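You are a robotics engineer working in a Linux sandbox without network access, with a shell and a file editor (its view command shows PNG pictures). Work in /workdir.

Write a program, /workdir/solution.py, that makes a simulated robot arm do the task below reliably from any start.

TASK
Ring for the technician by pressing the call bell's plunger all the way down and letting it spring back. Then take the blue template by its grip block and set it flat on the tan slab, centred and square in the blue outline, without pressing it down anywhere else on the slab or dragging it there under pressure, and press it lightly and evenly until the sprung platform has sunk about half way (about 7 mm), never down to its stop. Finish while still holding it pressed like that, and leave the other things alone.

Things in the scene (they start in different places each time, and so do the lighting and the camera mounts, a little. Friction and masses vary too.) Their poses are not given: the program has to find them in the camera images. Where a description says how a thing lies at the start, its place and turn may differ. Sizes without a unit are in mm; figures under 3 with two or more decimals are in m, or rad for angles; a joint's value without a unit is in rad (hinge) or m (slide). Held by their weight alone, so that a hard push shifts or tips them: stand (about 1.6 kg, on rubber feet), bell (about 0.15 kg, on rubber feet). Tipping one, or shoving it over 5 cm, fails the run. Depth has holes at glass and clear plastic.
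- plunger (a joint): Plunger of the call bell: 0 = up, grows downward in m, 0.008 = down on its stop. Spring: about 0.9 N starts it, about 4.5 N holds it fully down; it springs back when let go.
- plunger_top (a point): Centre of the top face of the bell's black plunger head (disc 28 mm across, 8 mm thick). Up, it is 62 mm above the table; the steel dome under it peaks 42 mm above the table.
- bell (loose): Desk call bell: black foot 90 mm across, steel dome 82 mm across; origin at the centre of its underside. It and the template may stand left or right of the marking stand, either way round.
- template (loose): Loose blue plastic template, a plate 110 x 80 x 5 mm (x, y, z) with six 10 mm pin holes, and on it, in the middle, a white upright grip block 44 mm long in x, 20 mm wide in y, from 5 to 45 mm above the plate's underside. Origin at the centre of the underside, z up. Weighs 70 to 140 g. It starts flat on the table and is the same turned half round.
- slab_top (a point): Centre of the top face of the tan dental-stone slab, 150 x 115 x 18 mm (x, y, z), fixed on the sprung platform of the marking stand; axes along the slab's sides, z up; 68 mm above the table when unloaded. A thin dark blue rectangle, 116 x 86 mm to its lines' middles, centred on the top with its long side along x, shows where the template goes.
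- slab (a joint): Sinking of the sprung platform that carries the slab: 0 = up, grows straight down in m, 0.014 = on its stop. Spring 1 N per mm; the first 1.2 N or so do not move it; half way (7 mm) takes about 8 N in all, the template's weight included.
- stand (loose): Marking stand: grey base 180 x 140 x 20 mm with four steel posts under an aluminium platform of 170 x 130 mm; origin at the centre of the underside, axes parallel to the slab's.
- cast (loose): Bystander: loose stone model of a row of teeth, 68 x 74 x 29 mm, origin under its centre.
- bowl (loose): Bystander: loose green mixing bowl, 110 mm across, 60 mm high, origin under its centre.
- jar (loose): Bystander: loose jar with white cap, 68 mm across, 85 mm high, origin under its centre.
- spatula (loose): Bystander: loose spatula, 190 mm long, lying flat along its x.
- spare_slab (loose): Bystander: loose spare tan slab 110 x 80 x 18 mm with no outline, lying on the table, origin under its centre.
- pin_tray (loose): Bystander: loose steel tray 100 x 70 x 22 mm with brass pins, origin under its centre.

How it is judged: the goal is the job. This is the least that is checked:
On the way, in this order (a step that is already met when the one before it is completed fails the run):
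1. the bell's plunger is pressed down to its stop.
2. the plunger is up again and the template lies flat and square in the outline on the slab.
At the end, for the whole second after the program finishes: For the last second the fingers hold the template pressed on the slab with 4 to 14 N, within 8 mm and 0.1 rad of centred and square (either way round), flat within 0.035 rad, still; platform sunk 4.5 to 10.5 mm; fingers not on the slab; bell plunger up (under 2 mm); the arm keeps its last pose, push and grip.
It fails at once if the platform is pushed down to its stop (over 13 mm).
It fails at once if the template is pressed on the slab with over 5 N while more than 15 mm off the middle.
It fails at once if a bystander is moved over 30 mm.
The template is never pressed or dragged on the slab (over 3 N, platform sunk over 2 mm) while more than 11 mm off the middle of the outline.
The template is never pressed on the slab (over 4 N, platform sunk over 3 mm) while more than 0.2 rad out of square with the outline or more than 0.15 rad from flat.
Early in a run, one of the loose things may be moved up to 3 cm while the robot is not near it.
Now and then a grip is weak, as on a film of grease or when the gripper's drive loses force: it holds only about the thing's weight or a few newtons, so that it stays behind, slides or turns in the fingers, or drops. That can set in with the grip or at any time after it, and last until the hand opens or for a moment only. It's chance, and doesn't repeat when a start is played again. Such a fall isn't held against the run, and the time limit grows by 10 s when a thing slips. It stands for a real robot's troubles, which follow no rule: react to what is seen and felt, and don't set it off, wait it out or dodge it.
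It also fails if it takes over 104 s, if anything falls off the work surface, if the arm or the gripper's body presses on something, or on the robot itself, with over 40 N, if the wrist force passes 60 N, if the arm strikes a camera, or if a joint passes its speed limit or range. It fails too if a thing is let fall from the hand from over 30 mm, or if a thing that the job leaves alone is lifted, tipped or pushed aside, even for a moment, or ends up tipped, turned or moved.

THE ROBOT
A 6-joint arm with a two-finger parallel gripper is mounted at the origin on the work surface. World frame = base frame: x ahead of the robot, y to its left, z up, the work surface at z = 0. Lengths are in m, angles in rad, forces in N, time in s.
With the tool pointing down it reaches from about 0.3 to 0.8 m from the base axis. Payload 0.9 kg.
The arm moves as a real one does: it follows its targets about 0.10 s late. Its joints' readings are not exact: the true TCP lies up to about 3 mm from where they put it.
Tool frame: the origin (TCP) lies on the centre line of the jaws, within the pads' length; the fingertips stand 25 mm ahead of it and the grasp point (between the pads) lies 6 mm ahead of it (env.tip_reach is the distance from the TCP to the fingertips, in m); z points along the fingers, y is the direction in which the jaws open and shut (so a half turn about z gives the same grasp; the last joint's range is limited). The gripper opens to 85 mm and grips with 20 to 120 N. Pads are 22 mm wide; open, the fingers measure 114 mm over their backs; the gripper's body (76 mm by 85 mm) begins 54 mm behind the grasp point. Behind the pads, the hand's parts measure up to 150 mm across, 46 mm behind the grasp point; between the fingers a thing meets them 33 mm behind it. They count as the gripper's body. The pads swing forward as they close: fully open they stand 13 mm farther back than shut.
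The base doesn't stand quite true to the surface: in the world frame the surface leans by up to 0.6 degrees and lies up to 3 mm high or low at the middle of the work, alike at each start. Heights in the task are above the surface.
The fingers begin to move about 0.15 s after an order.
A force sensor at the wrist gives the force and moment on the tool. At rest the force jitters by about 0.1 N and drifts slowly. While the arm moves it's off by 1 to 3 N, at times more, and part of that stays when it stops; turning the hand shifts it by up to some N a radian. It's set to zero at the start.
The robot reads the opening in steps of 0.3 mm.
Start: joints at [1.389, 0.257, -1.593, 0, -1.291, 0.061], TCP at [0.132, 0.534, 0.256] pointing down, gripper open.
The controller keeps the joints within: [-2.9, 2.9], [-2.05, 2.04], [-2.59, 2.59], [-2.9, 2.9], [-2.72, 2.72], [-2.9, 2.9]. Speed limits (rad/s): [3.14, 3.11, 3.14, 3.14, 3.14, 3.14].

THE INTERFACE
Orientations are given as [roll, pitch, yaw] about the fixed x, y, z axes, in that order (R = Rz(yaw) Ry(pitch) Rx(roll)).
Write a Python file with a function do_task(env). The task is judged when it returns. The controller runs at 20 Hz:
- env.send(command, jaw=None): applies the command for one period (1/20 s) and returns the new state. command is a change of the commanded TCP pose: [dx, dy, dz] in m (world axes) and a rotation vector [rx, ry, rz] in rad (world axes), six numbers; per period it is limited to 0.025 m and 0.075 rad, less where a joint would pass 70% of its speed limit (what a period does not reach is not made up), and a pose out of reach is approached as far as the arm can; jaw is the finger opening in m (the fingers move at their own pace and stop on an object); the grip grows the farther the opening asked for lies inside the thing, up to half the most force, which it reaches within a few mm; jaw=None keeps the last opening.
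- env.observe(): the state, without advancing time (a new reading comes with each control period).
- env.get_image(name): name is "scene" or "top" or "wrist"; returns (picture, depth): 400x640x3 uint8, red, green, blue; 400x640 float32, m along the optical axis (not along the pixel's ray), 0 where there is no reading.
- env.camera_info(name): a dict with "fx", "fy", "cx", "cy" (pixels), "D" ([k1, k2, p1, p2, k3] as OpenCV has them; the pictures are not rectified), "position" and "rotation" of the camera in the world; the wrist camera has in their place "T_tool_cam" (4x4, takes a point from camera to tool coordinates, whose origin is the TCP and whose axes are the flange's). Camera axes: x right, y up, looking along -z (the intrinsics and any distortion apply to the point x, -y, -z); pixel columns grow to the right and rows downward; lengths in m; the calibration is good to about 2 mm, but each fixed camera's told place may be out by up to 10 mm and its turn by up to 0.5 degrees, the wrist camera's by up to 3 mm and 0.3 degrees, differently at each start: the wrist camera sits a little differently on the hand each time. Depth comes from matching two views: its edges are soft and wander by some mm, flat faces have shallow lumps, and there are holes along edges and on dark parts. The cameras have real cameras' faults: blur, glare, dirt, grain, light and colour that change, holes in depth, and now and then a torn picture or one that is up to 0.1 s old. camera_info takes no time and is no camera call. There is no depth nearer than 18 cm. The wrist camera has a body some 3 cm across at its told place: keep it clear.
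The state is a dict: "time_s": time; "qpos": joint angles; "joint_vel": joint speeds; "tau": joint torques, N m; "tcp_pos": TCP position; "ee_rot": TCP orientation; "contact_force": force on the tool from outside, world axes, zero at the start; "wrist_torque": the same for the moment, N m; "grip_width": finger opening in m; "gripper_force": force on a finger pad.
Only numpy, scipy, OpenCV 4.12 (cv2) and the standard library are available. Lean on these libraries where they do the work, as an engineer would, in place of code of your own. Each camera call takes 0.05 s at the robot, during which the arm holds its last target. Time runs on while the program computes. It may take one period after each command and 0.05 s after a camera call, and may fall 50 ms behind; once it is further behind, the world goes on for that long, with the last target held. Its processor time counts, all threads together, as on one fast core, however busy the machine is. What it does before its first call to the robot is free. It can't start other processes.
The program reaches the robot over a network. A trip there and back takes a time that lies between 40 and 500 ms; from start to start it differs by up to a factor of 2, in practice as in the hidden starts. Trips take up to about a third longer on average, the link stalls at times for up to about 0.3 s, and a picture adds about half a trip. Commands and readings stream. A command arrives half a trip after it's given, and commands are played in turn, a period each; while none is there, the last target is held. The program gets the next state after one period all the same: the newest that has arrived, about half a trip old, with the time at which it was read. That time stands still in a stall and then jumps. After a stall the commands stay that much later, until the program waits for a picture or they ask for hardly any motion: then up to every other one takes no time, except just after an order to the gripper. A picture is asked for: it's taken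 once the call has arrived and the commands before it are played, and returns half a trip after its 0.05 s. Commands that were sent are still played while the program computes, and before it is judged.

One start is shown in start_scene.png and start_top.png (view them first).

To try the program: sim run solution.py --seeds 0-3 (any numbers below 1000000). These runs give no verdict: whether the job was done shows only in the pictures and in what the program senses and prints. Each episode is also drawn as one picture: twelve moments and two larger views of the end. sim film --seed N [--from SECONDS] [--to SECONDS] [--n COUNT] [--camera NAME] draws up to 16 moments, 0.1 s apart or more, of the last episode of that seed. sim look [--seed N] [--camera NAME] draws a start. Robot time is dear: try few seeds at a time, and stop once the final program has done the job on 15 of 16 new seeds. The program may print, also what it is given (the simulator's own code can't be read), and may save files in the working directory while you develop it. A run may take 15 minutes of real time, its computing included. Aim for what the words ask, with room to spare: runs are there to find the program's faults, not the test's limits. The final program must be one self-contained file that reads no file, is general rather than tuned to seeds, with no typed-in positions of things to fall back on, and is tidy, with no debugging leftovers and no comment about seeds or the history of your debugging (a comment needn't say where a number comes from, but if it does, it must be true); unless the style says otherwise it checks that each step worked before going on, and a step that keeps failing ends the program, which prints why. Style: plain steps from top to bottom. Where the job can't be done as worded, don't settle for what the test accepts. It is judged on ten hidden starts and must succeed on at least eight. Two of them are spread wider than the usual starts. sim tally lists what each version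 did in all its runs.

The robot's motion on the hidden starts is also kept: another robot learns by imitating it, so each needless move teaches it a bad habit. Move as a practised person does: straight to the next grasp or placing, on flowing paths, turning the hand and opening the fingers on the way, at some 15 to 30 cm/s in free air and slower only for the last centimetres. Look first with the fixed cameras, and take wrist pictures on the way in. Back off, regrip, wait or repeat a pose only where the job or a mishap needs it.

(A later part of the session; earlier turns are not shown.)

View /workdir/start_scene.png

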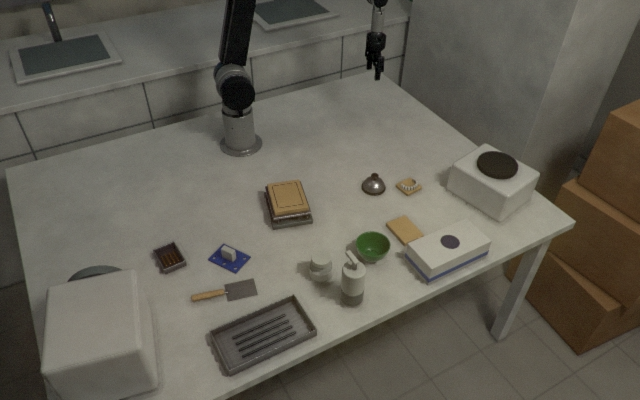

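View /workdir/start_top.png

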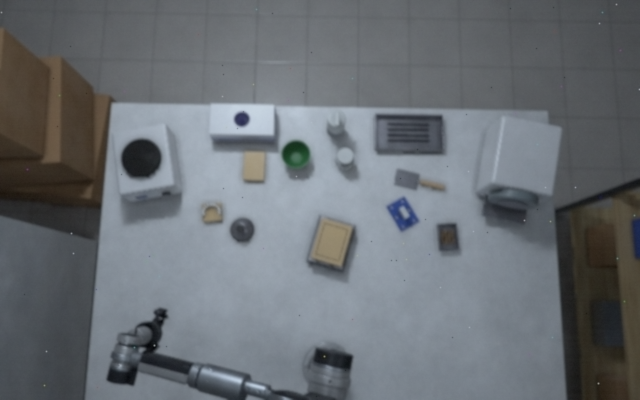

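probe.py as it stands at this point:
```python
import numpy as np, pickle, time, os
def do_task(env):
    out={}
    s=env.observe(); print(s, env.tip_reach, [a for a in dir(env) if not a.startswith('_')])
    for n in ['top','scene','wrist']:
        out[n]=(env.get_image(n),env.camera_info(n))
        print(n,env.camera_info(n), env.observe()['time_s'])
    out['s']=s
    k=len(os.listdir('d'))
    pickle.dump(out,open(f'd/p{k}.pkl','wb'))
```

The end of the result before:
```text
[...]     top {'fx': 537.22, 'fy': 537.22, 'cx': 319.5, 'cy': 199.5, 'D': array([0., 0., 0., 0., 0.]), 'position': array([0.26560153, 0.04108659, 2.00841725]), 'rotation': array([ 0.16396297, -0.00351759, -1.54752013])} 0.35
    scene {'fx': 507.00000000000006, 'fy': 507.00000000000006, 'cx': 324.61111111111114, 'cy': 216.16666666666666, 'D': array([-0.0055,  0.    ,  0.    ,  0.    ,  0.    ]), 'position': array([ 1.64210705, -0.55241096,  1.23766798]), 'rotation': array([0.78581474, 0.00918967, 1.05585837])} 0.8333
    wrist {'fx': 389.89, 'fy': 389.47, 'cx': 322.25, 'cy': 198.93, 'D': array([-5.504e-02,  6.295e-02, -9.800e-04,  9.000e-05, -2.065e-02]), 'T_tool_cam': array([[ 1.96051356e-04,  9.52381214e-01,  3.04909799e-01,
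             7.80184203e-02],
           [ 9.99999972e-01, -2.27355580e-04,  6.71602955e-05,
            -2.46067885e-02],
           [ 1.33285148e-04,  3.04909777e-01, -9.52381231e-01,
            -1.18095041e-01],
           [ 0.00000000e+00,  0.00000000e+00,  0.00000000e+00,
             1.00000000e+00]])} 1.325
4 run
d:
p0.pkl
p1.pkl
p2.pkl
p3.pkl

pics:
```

```bash
cd /workdir; cat > v.py <<'E'
import pickle,cv2,numpy as np
from scipy.spatial.transform import Rotation as Ro
rows=[]
def cloud(img,info):
    d=img[1]; v,u=np.mgrid[:400,:640]
    p=np.stack([(u-info['cx'])/info['fx']*d,-(v-info['cy'])/info['fy']*d,-d],-1)
    return p@Ro.from_euler('xyz',info['rotation']).as_matrix().T+info['position']
for k in range(4):
    o=pickle.load(open(f'd/p{k}.pkl','rb'))
    r=[]
    for n in ['top','scene']:
        P=cloud(*o[n]); z=cv2.applyColorMap(np.clip((P[...,2]+.03)/.13*255,0,255).astype('u1'),cv2.COLORMAP_JET); z[o[n][0][1]==0]=0
        sl=np.s_[120:320,160:500]
        r+=[o[n][0][0][...,::-1][sl],z[sl]]
    rows.append(np.hstack(r))
cv2.imwrite('a.png',cv2.resize(np.vstack(rows),None,fx=1.4,fy=1.4,interpolation=cv2.INTER_CUBIC))
cv2.imwrite('b.png',o['wrist'][0][0][...,::-1])
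E
python3 v.py; ls -R pics; sim look --seed 5
```

View /workdir/a.png

View /workdir/b.png

```text
pics:
picture: /workdir/pics/look_1.png
```

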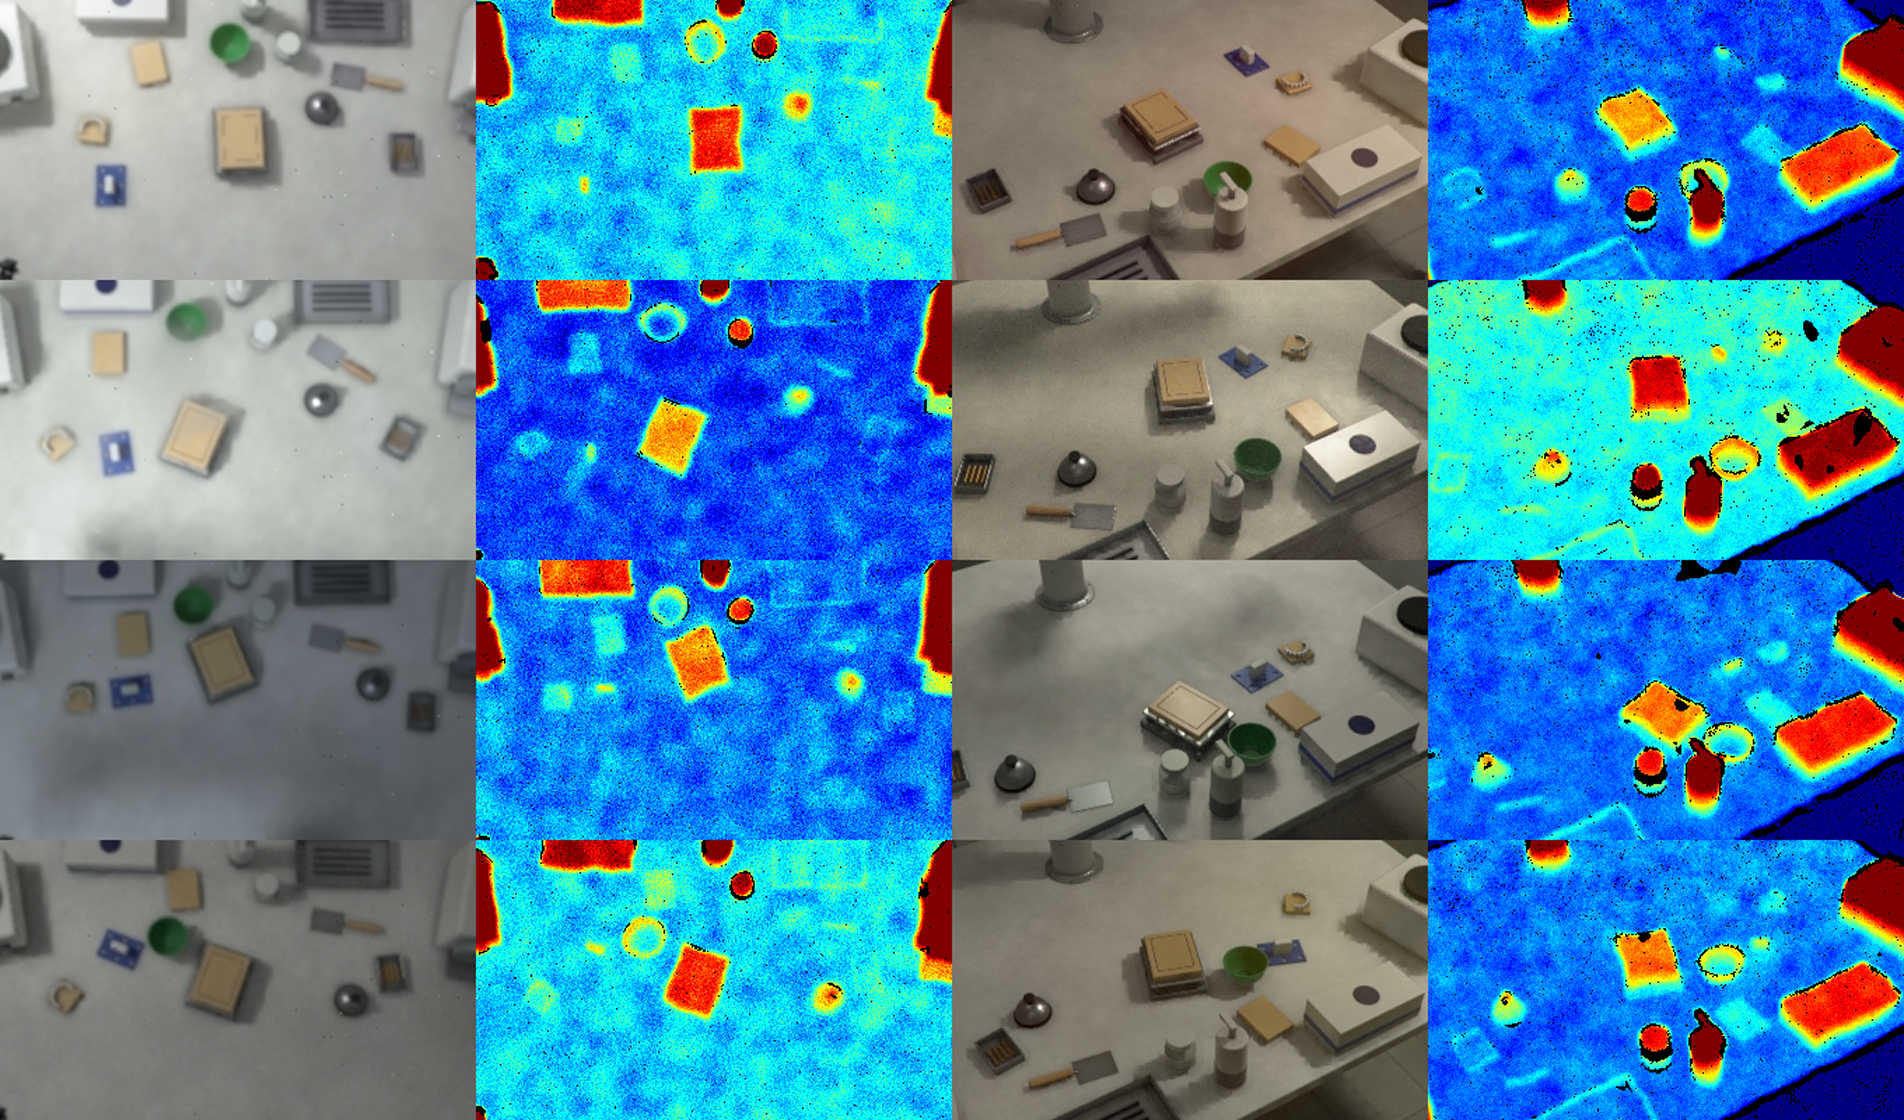

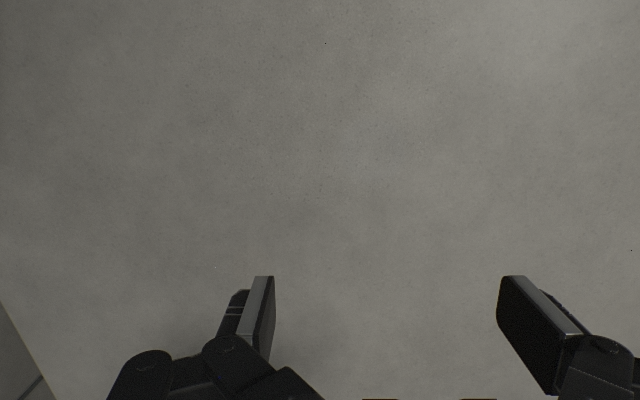

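```bash
cd /workdir; cat > probe.py <<'E'
import numpy as np, pickle, time, os
def do_task(env):
    out={}
    for n in ['top','scene']:
        out[n]=(env.get_image(n),env.camera_info(n))
    print(env.observe()['time_s'])
    k=len(os.listdir('d'))
    pickle.dump(out,open(f'd/p{k}.pkl','wb'))
E
sim run probe.py --seeds 4-15 | grep -v peaks | tr '\n' ' '
cat > v.py <<'E'
import pickle,cv2,numpy as np
ims=[pickle.load(open(f'd/p{k}.pkl','rb'))['top'][0][0][90:320,130:520,::-1] for k in range(16)]
cv2.imwrite('a.png',cv2.resize(np.vstack([np.hstack(ims[i:i+4]) for i in range(0,16,4)]),None,fx=1.25,fy=1.25))
E
python3 v.py
```

View /workdir/a.png

```text
seed 4: ran (2.14 s)   printed:     0.725 seed 5: ran (2.78 s)   printed:     1.2417 seed 6: ran (2.24 s)   printed:     0.8083 seed 7: ran (2.58 s)   printed:     1.0917 seed 8: ran (2.51 s)   printed:     1.0167 seed 9: ran (2.67 s)   printed:     1.1333 seed 10: ran (2.12 s)   printed:     0.6833 seed 11: ran (2.52 s)   printed:     1.0083 seed 12: ran (2.69 s)   printed:     1.175 seed 13: ran (2.4 s)   printed:     0.9083 seed 14: ran (2.47 s)   printed:     1.0 seed 15: ran (2.41 s)   printed:     0.925 12 run
```

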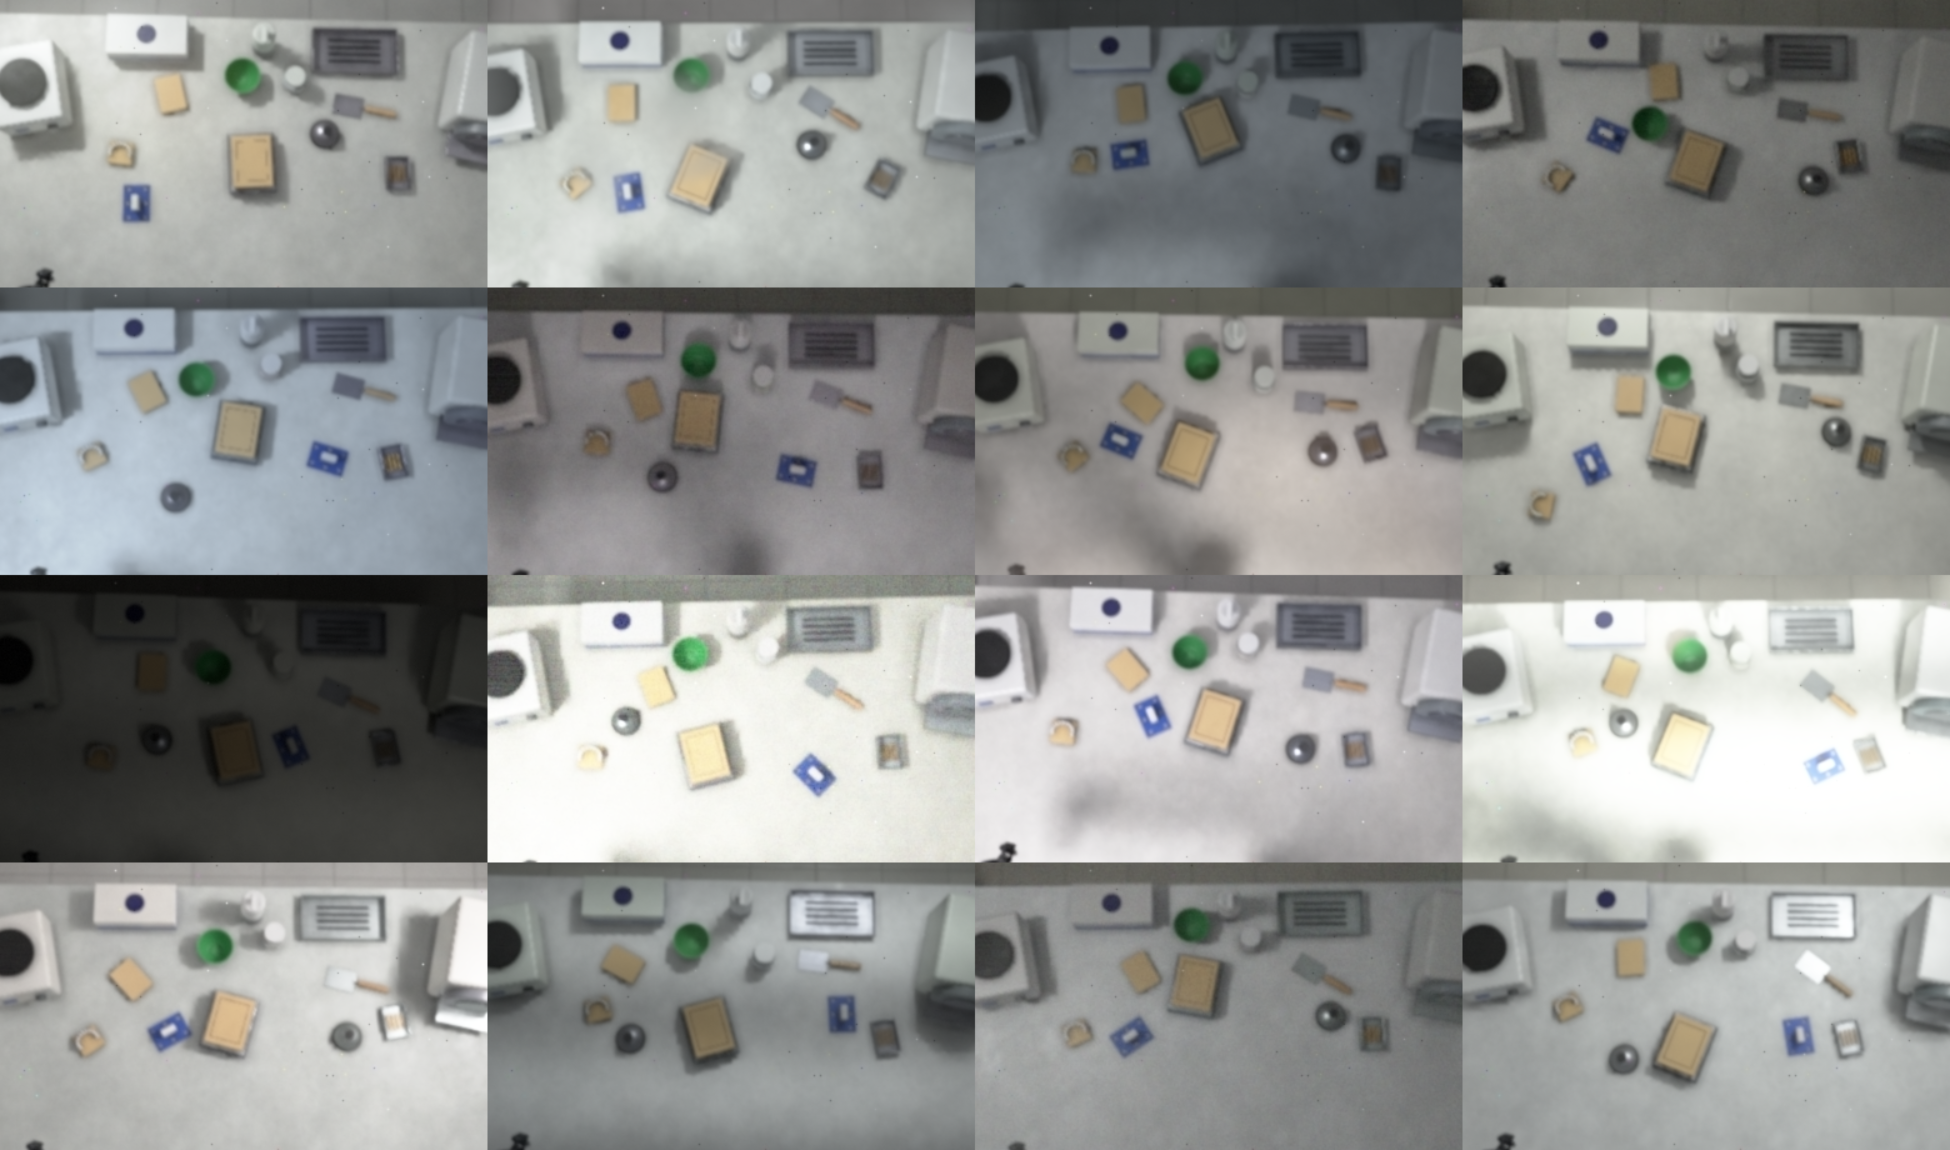

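```bash
cd /workdir; cat > part_view.py <<'E'
"""Ring the call bell, then hold the template pressed in the outline on the sprung slab."""
from collections import namedtuple

import cv2
import numpy as np
from scipy.interpolate import BSpline
from scipy.ndimage import gaussian_filter1d, map_coordinates
from scipy.optimize import least_squares
from scipy.spatial.transform import Rotation

cv2.setNumThreads(1)

# Sizes of the things (m) and their springs (N, N/m).
PLATE, PLATE_TOP = (0.110, 0.080), 0.005
BLOCK, BLOCK_TOP = (0.044, 0.020), 0.045
SLAB, OUTLINE, SLAB_TOP = (0.150, 0.115), (0.116, 0.086), 0.068
FOOT_RADIUS, HEAD_RADIUS, HEAD_TOP = 0.045, 0.014, 0.062


class Failure(Exception):
    """A step did not work."""


# ---------------------------------------------------------------- geometry

def pose(position, yaw=0.0, pitch=0.0, roll=0.0):
    T = np.eye(4)
    T[:3, :3] = Rotation.from_euler("xyz", [roll, pitch, yaw]).as_matrix()
    T[:3, 3] = position
    return T


def apply(T, points):
    return np.asarray(points) @ T[:3, :3].T + T[:3, 3]


def yaw_of(T):
    return np.arctan2(T[1, 0], T[0, 0])


def half_turn_wrap(angle):
    return (angle + np.pi / 2) % np.pi - np.pi / 2


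# ---------------------------------------------------------------- pictures

class View:
    """One picture, its depth, and the camera's pose (x right, y down, z ahead)."""

    def __init__(self, picture, depth, info, tool=None):
        self.rgb, self.depth, self.tool = picture.astype(np.float32), depth, tool
        self.K = np.array([[info["fx"], 0, info["cx"]], [0, info["fy"], info["cy"]], [0, 0, 1]])
        self.D = np.asarray(info["D"], float)
        if tool is None:
            camera = pose(info["position"], *info["rotation"][::-1])
        else:
            camera = tool @ info["T_tool_cam"]
        self.camera = camera @ np.diag([1.0, -1, -1, 1])
        self.from_world = np.linalg.inv(self.camera)

    def project(self, points):
        """Pixels (column, row) of world points."""
        p = apply(self.from_world, points)
        x, y = p[..., 0] / p[..., 2], p[..., 1] / p[..., 2]
        k1, k2, p1, p2, k3 = self.D
        r2 = np.minimum(x * x + y * y, 1.2)
        radial = 1 + r2 * (k1 + r2 * (k2 + r2 * k3))
        u = x * radial + 2 * p1 * x * y + p2 * (r2 + 2 * x * x)
        v = y * radial + 2 * p2 * x * y + p1 * (r2 + 2 * y * y)
        return np.stack([self.K[0, 0] * u + self.K[0, 2], self.K[1, 1] * v + self.K[1, 2]], -1)

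    def cloud(self, step=1):
        """World point of every step-th pixel; NaN where there is no depth."""
        depth = self.depth[::step, ::step]
        pixels = np.dstack(np.meshgrid(*(np.arange(0.0, n, step) for n in self.depth.shape[::-1])))
        rays = cv2.undistortPoints(pixels.reshape(-1, 1, 2), self.K, self.D).reshape(pixels.shape)
        depth = np.where(depth > 0, depth, np.nan)[..., None]
        return apply(self.camera, np.dstack([rays * depth, depth]))


def sample(image, pixels):
    return cv2.remap(image, pixels.astype(np.float32), None, cv2.INTER_LINEAR,
                     borderMode=cv2.BORDER_REPLICATE)


def fit_table(points):
    """Plane z = a x + b y + c through the commonest level among the points."""
    points = points[np.abs(points[:, 2]) < 0.04]
    if len(points) < 100:
        raise Failure("the table does not show in the depth picture")
    A = np.c_[points[:, :2], np.ones(len(points))]
    plane = np.array([0, 0, np.median(points[:, 2])])
    for _ in range(4):
        error = np.abs(points[:, 2] - A @ plane)
        near = error <= 3 * np.median(error)
        plane = np.linalg.lstsq(A[near], points[near, 2], rcond=None)[0]
    return plane


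def colours(rgb, grey):
    """Blueness, tan-ness and greenness, with the table's colour taken as grey."""
    r, g, b = cv2.split(rgb / grey.astype(np.float32))
    total = r + g + b + 0.15
    return (b - (r + g) / 2) / total, (r - b) / total, (g - (r + b) / 2) / total


class Survey:
    """Rough places of the things, from a fixed camera's picture laid out on a map of the table."""
    CELL = 0.004
    GRID = np.stack(np.meshgrid(np.arange(0.12, 0.90, CELL), np.arange(-0.68, 0.68, CELL),
                                indexing="ij"), -1)
    RANGE = np.linalg.norm(GRID, axis=-1)

    def __init__(self, view):
        self.view = view
        cloud = view.cloud(2)
        distance = np.hypot(cloud[..., 0], cloud[..., 1])
        work = (distance > 0.25) & (distance < 0.8) & (cloud[..., 0] > 0.1)
        a, b, c = fit_table(cloud[work][::5])
        height = cloud[..., 2] - a * cloud[..., 0] - b * cloud[..., 1] - c
        known = np.isfinite(height).astype(np.float32)
        self.height = (cv2.GaussianBlur(np.nan_to_num(height).astype(np.float32), (0, 0), 0.8)
                       / (cv2.GaussianBlur(known, (0, 0), 0.8) + 1e-3))
        self.grey = np.median(view.rgb[::2, ::2][work & (np.abs(height) < 0.01)], axis=0)
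        self.rgb = cv2.GaussianBlur(view.rgb, (0, 0), 0.8)

    def layer(self, z):
        """Colour and height maps, true to place for whatever is at height z."""
        pixels = self.view.project(np.dstack([self.GRID, np.full(self.RANGE.shape, z)]))
        return sample(self.rgb, pixels), sample(self.height, pixels / 2)

    def rectangle(self, strength, allowed, size, z):
        """Pose of the patch of the given colour that is most like a rectangle of that size."""
        strength = np.where(allowed & (self.RANGE > 0.2) & (self.RANGE < 0.85), strength, 0)
        level = max(0.5 * np.sort(strength, axis=None)[-120], 0.02)
        mask = cv2.morphologyEx((strength > level).astype(np.uint8), cv2.MORPH_CLOSE, np.ones((3, 3)))
        best, found = 0.6, None
        for contour in cv2.findContours(mask, cv2.RETR_EXTERNAL, cv2.CHAIN_APPROX_NONE)[0]:
            if len(contour) < 30:
                continue
            (column, row), sides, angle = cv2.minAreaRect(contour)
            misfit = np.abs(np.log((np.sort(sides)[::-1] + 0.5) * self.CELL / size)).sum()
            if misfit < best:
                yaw = np.radians(90 - angle if sides[0] > sides[1] else -angle)
                x, y = self.GRID[0, 0] + self.CELL * np.array([row, column])
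                best, found = misfit, pose([x, y, z], half_turn_wrap(yaw))
        return found

    def template(self):
        rgb, height = self.layer(PLATE_TOP)
        return self.rectangle(colours(rgb, self.grey)[0], height < 0.09, PLATE, 0.0)

    def slab(self):
        rgb, height = self.layer(SLAB_TOP)
        return self.rectangle(colours(rgb, self.grey)[1], height > 0.04, SLAB, SLAB_TOP)

    def bell(self):
        """A colourless disc, darker than the table all round, with a hump of the right height."""
        rgb, height = self.layer(0.02)
        blue, tan, green = colours(rgb, self.grey)
        shade = np.log((rgb / self.grey).mean(-1) + 0.05).astype(np.float32)
        x, y = np.mgrid[-16:17, -16:17] * self.CELL
        radius, bearing = np.hypot(x, y), np.arctan2(y, x)

        def mean(image, where):
            return cv2.filter2D(image, -1, (where / where.sum()).astype(np.float32))

        rim, around = (radius > 0.024) & (radius < 0.040), (radius > 0.050) & (radius < 0.064)
        sectors = [np.cos(bearing - a) > 0.9 for a in np.arange(8) * np.pi / 4]
        contrast = np.sort([mean(shade, around & s) - mean(shade, rim & s) for s in sectors], 0)[:4].mean(0)
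        top = mean(height, radius < 0.022)
        hump = top - mean(height, around)
        tint = mean(np.maximum.reduce([blue, tan, green]), radius < 0.04)
        score = np.minimum(contrast, 0.6) + 15 * np.minimum(hump, 0.03) - 6 * np.maximum(tint - 0.02, 0)
        score += 0.1 * contrast
        score[(top > 0.07) | (hump < 0.012) | (contrast < 0.05) | (self.RANGE < 0.25) | (self.RANGE > 0.82)] = 0
        best = np.unravel_index(score.argmax(), score.shape)
        self.dbg = score
        return pose([*self.GRID[best], 0.0]) if score[best] > 0.4 else None
E
cat > t1.py <<'E'
import pickle,time
from part_view import *
np.set_printoptions(precision=3,suppress=True)
for k in range(16):
    o=pickle.load(open(f'd/p{k}.pkl','rb'))
    for n in ['top','scene']:
        t=time.process_time()
        s=Survey(View(*o[n][0],o[n][1])); r=[s.template(),s.slab(),s.bell()]
        t=time.process_time()-t
        sc=s.dbg.copy(); m=sc.max()
        if r[2] is not None: sc[np.linalg.norm(s.GRID-r[2][:2,3],axis=-1)<.06]=0
        print(k,n[:3],*[None if T is None else np.r_[T[:2,3],yaw_of(T)] for T in r],'%.2f %.2f t=%.2f'%(m,sc.max(),t))
E
OMP_NUM_THREADS=1 python3 t1.py
```

```text
0 top [0.392 0.338 0.   ] [ 0.516 -0.003  0.036] [ 0.612 -0.216  0.   ] 0.90 0.21 t=0.09
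0 sce [0.398 0.338 0.   ] [ 0.532 -0.006  0.   ] [ 0.624 -0.216  0.   ] 0.93 0.38 t=0.08
1 top [0.457 0.304 0.091] [ 0.496  0.095 -0.41 ] [ 0.588 -0.232  0.   ] 0.92 0.28 t=0.07
1 sce [0.427 0.322 0.165] [ 0.476  0.105 -0.405] [ 0.58  -0.232  0.   ] 0.72 0.69 t=0.07
2 top [ 0.562  0.298 -1.494] [0.629 0.053 0.381] [ 0.56  -0.344  0.   ] 1.02 0.27 t=0.07
2 sce [ 0.578  0.278 -1.471] [0.651 0.028 0.381] [ 0.592 -0.376  0.   ] 0.96 0.72 t=0.07
3 top [0.63  0.305 1.222] [ 0.544  0.033 -0.322] [ 0.5   -0.312  0.   ] 0.99 0.25 t=0.07
3 sce [ 0.633  0.323 -1.422] [ 0.539  0.036 -0.322] [ 0.496 -0.304  0.   ] 0.84 0.67 t=0.07
4 top [ 0.5   -0.241  1.249] [ 0.583  0.021 -0.172] [0.392 0.208 0.   ] 1.02 0.17 t=0.07
4 sce [ 0.497 -0.25   1.249] [ 0.586  0.011 -0.157] [0.396 0.196 0.   ] 0.81 0.80 t=0.07
5 top [ 0.487 -0.199  1.373] [ 0.629  0.095 -0.071] [0.456 0.196 0.   ] 0.87 0.31 t=0.07
5 sce [ 0.49  -0.193  1.383] [ 0.638  0.097 -0.1  ] [ 0.764 -0.088  0.   ] 0.74 0.50 t=0.07
6 top [0.561 0.317 1.19 ] [ 0.52   0.113 -0.322] [ 0.528 -0.288  0.   ] 0.94 0.27 t=0.07
6 sce [0.552 0.322 1.19 ] [ 0.52   0.112 -0.31 ] [ 0.54  -0.288  0.   ] 0.99 0.75 t=0.07
7 top [0.491 0.364 0.464] [ 0.568  0.113 -0.197] [ 0.608 -0.36   0.   ] 0.97 0.22 t=0.07
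7 sce [0.478 0.379 0.464] [ 0.564  0.124 -0.227] [ 0.6   -0.352  0.   ] 1.11 0.55 t=0.07
8 top [ 0.516 -0.15   0.395] [0.497 0.022 0.223] [0.524 0.248 0.   ] 1.00 0.27 t=0.07
8 sce [ 0.537 -0.151  0.405] [0.527 0.01  0.234] [ 0.78 -0.12  0.  ] 0.73 0.59 t=0.07
9 top [ 0.435 -0.231  0.785] [0.499 0.093 0.19 ] [0.608 0.328 0.   ] 0.87 0.10 t=0.07
9 sce [ 0.419 -0.227  0.785] [0.488 0.09  0.227] [0.6   0.328 0.   ] 0.92 0.66 t=0.07
10 top [0.576 0.205 0.464] [ 0.563  0.015 -0.278] [ 0.484 -0.236  0.   ] 0.95 0.36 t=0.07
10 sce [0.584 0.211 0.464] [ 0.578  0.018 -0.286] [ 0.504 -0.24   0.   ] 0.90 0.83 t=0.07
11 top [ 0.439 -0.326 -1.107] [ 0.504  0.101 -0.442] [0.564 0.272 0.   ] 0.72 0.34 t=0.07
11 sce [ 0.442 -0.334 -1.158] [ 0.514  0.083 -0.381] [0.58 0.26 0.  ] 0.67 0.65 t=0.07
12 top [ 0.521  0.234 -1.071] [ 0.544  0.057 -0.245] [ 0.504 -0.292  0.   ] 0.90 0.35 t=0.07
12 sce [ 0.535  0.213 -1.043] [ 0.564  0.038 -0.245] [ 0.528 -0.312  0.   ] 0.87 0.32 t=0.07
13 top [ 0.56  -0.322  0.   ] [0.5   0.077 0.286] [0.472 0.304 0.   ] 0.94 0.58 t=0.07
13 sce [ 0.56  -0.322  0.   ] [0.51  0.069 0.278] [0.476 0.304 0.   ] 0.64 0.52 t=0.07
14 top [ 0.512  0.284 -0.983] [ 0.661  0.089 -0.197] [ 0.564 -0.308  0.   ] 0.92 0.21 t=0.07
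14 sce [ 0.503  0.274 -0.983] [ 0.657  0.077 -0.197] [ 0.564 -0.32   0.   ] 0.77 0.75 t=0.07
15 top [ 0.494 -0.243  0.165] [ 0.453  0.095 -0.349] [0.416 0.272 0.   ] 0.89 0.54 t=0.07
15 sce [ 0.5   -0.244  0.153] [ 0.471  0.09  -0.367] [ 0.78  -0.084  0.   ] 0.62 0.57 t=0.07
```

```bash
cd /workdir; cat > part_arm.py <<'E'


# ---------------------------------------------------------------- the arm

PERIOD = 0.05
SPEED, ACCELERATION, TURN_RATE = 0.28, 0.6, 1.1
DOWN = pose([0, 0, 0], roll=np.pi)


def hand_pose(goal):
    """Tool pose for a goal (x, y, z, yaw, pitch); the tool points down at zero pitch."""
    return pose(goal[:3], goal[3], goal[4]) @ DOWN


def above(goal, z):
    return np.r_[goal[:2], z, goal[3:]]


class Arm:
    """Streams smooth paths to the robot and keeps track of the commanded goal."""

    def __init__(self, env):
        self.env = env
        self.state = env.observe()
        self.goal = np.r_[self.state["tcp_pos"], self.state["ee_rot"][2], 0.0]
        self.jaw = None

    def tool(self):
        return pose(self.state["tcp_pos"], *self.state["ee_rot"][::-1])

    def step(self, goal):
        turn = Rotation.from_matrix(hand_pose(goal)[:3, :3] @ hand_pose(self.goal)[:3, :3].T)
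        self.state = self.env.send(np.r_[goal[:3] - self.goal[:3], turn.as_rotvec()], jaw=self.jaw)
        self.goal = np.array(goal)

    def hold(self, seconds):
        for _ in range(round(seconds / PERIOD)):
            self.step(self.goal)

    def move(self, *goals, end_speed=0.0, slow_for=0.0, watch=None):
        """One flowing move that rounds off all goals but the last."""
        points = np.array([self.goal, *goals])
        degree = min(2, len(points) - 1)
        knots = np.r_[[0] * degree, np.linspace(0, 1, len(points) - degree + 1), [1] * degree]
        path = BSpline(knots, points, degree)(np.linspace(0, 1, 300))
        steps = np.diff(path, axis=0)
        length = np.hypot(np.linalg.norm(steps[:, :3], axis=1),
                          np.linalg.norm(steps[:, 3:], axis=1) * SPEED / TURN_RATE) + 1e-9
        s = np.r_[0, np.cumsum(length)]
        bend = np.linalg.norm(np.diff(steps[:, :3] / length[:, None], axis=0), axis=1) / length[1:]
        speed = np.minimum(SPEED, np.sqrt(1.5 * ACCELERATION / (np.r_[0, bend, 0] + 1e-6)))
        speed[s > s[-1] - slow_for] = np.minimum(speed[s > s[-1] - slow_for], 0.07)
        speed[0], speed[-1] = 0.0, end_speed
        gain = 2 * ACCELERATION * s
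        speed = np.sqrt(np.minimum(np.minimum.accumulate(speed ** 2 - gain) + gain,
                                   np.minimum.accumulate((speed ** 2 + gain)[::-1])[::-1] - gain).clip(0))
        times = np.r_[0, np.cumsum(2 * length / (speed[:-1] + speed[1:] + 1e-9))]
        for t in np.linspace(0, times[-1], int(np.ceil(times[-1] / PERIOD)) + 1)[1:]:
            self.step(np.array([np.interp(t, times, column) for column in path.T]))
            if watch:
                watch()

    def look(self, camera):
        if camera == "wrist":
            self.hold(0.15)
        picture, depth = self.env.get_image(camera)
        self.state = self.env.observe()
        return View(picture, depth, self.env.camera_info(camera), self.tool() if camera == "wrist" else None)
E
cat > log.py <<'E'


import pickle, os
np.set_printoptions(precision=4, suppress=True, linewidth=160)
_task = do_task
class _Env:
    def __init__(s, env): s.e=env; s.tip_reach=env.tip_reach; s.log=[]; s.ims=[]
    def send(s, c, jaw=None):
        st=s.e.send(c,jaw=jaw); s.log.append((np.array(c),jaw,st)); return st
    def observe(s): return s.e.observe()
    def camera_info(s,n): return s.e.camera_info(n)
    def get_image(s,n):
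        r=s.e.get_image(n); s.ims.append((n,r,s.e.camera_info(n),s.e.observe(),len(s.log))); return r
def do_task(env):
    e=_Env(env)
    try: _task(e)
    finally:
        k=len([f for f in os.listdir('d') if f[0]=='r'])
        pickle.dump((e.log,e.ims),open(f'd/r{k}.pkl','wb')); print('saved',k,'t',env.observe()['time_s'])
E
cat > part_fly.py <<'E'

def do_task(env):
    arm=Arm(env); s=Survey(arm.look('top')); t,sl,b=s.template(),s.slab(),s.bell()
    def lookpose(T,z,yaw,back): return np.r_[T[:2,3]-back*np.array([np.cos(yaw),np.sin(yaw)]),z,yaw,0]
    arm.jaw=0.0
    g=lookpose(b,0.16,0.3,0.02); arm.move(np.array([.5,.4,.25,.8,0]),g); arm.look('wrist'); arm.hold(.3); print(arm.goal,arm.state['tcp_pos'],arm.state['ee_rot'])
    arm.jaw=0.05
    g=lookpose(t,0.145,yaw_of(t),0.02); arm.move(above((g+arm.goal)/2,.2),g); arm.look('wrist');arm.hold(.3);print(arm.goal,arm.state['tcp_pos'],arm.state['ee_rot'])
    arm.jaw=0.02
    g=lookpose(sl,0.16,yaw_of(sl),0.03); arm.move(g); arm.look('wrist');arm.hold(.3);print(arm.goal,arm.state['tcp_pos'],arm.state['ee_rot'])
E
cat part_view.py part_arm.py part_fly.py log.py > fly.py; sim run fly.py --seeds 8-11
cat > v.py <<'E'
import pickle,cv2,numpy as np,sys
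rows=[]
for k in sys.argv[1:]:
    log,ims=pickle.load(open(f'd/r{k}.pkl','rb'))
    r=[i[1][0][...,::-1] for i in ims if i[0]=='wrist'][:3]
    rows.append(np.hstack(r))
cv2.imwrite('a.png',np.vstack(rows))
E
python3 v.py 0 1 2 3
```

View /workdir/a.png

```text
seed 8: ran (11.22 s, 0.09 s of it while the program computed)
  peaks (forces smoothed over 0.04 s; joint_speed as a share of its limit): {'wrist_N': 1.87, 'joint_speed': 0.24}
  printed:
    [0.5049 0.2421 0.16   0.3    0.    ] [0.5049 0.2426 0.1603] [3.1416 0.0004 0.3004]
    [ 0.4978 -0.1576  0.145   0.3948  0.    ] [ 0.4978 -0.1575  0.1456] [-3.1415 -0.      0.3943]
    [0.4682 0.0158 0.16   0.2235 0.    ] [0.4683 0.0163 0.1605] [-3.1416 -0.0002  0.224 ]
    saved 0 t 9.5417
seed 9: ran (12.93 s, 0.09 s of it while the program computed)
  peaks (forces smoothed over 0.04 s; joint_speed as a share of its limit): {'wrist_N': 1.13, 'joint_speed': 0.31}
  printed:
    [0.5889 0.3221 0.16   0.3    0.    ] [0.5889 0.3223 0.1605] [-3.1415  0.0001  0.3   ]
    [ 0.4209 -0.2451  0.145   0.7854  0.    ] [ 0.4208 -0.2449  0.1455] [-3.1416 -0.0001  0.7851]
    [0.4695 0.0869 0.16   0.19   0.    ] [0.4696 0.0871 0.1605] [-3.1415 -0.0002  0.1897]
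    saved 2 t 11.1417
seed 10: ran (11.99 s, 0.09 s of it while the program computed)
  peaks (forces smoothed over 0.04 s; joint_speed as a share of its limit): {'wrist_N': 1.47, 'joint_speed': 0.19}
  printed:
    [ 0.4649 -0.2419  0.16    0.3     0.    ] [ 0.465  -0.2415  0.1606] [ 3.1416 -0.0001  0.3002]
    [0.5585 0.1963 0.145  0.4636 0.    ] [0.5586 0.1964 0.1458] [-3.1416 -0.0002  0.4634]
    [ 0.5346  0.0233  0.16   -0.2783  0.    ] [0.5349 0.0237 0.1605] [-3.1412 -0.0008 -0.2782]
    saved 1 t 10.4167
seed 11: ran (13.38 s, 0.09 s of it while the program computed)
  peaks (forces smoothed over 0.04 s; joint_speed as a share of its limit): {'wrist_N': 1.05, 'joint_speed': 0.18}
  printed:
    [0.5449 0.2661 0.16   0.3    0.    ] [0.5449 0.2664 0.1605] [-3.1416  0.0001  0.3001]
    [ 0.4303 -0.3085  0.145  -1.1071  0.    ] [ 0.4303 -0.3082  0.1456] [-3.1415  0.     -1.1071]
    [ 0.4772  0.1143  0.16   -0.4424  0.    ] [0.4773 0.1145 0.1605] [-3.1415 -0.     -0.4424]
    saved 3 t 11.7
seed 8 drawn, picture: /workdir/pics/film_20_8.png
seed 9 drawn, picture: /workdir/pics/film_20_9.png
seed 10 drawn, picture: /workdir/pics/film_20_10.png
seed 11 drawn, picture: /workdir/pics/film_20_11.png
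4 run
```

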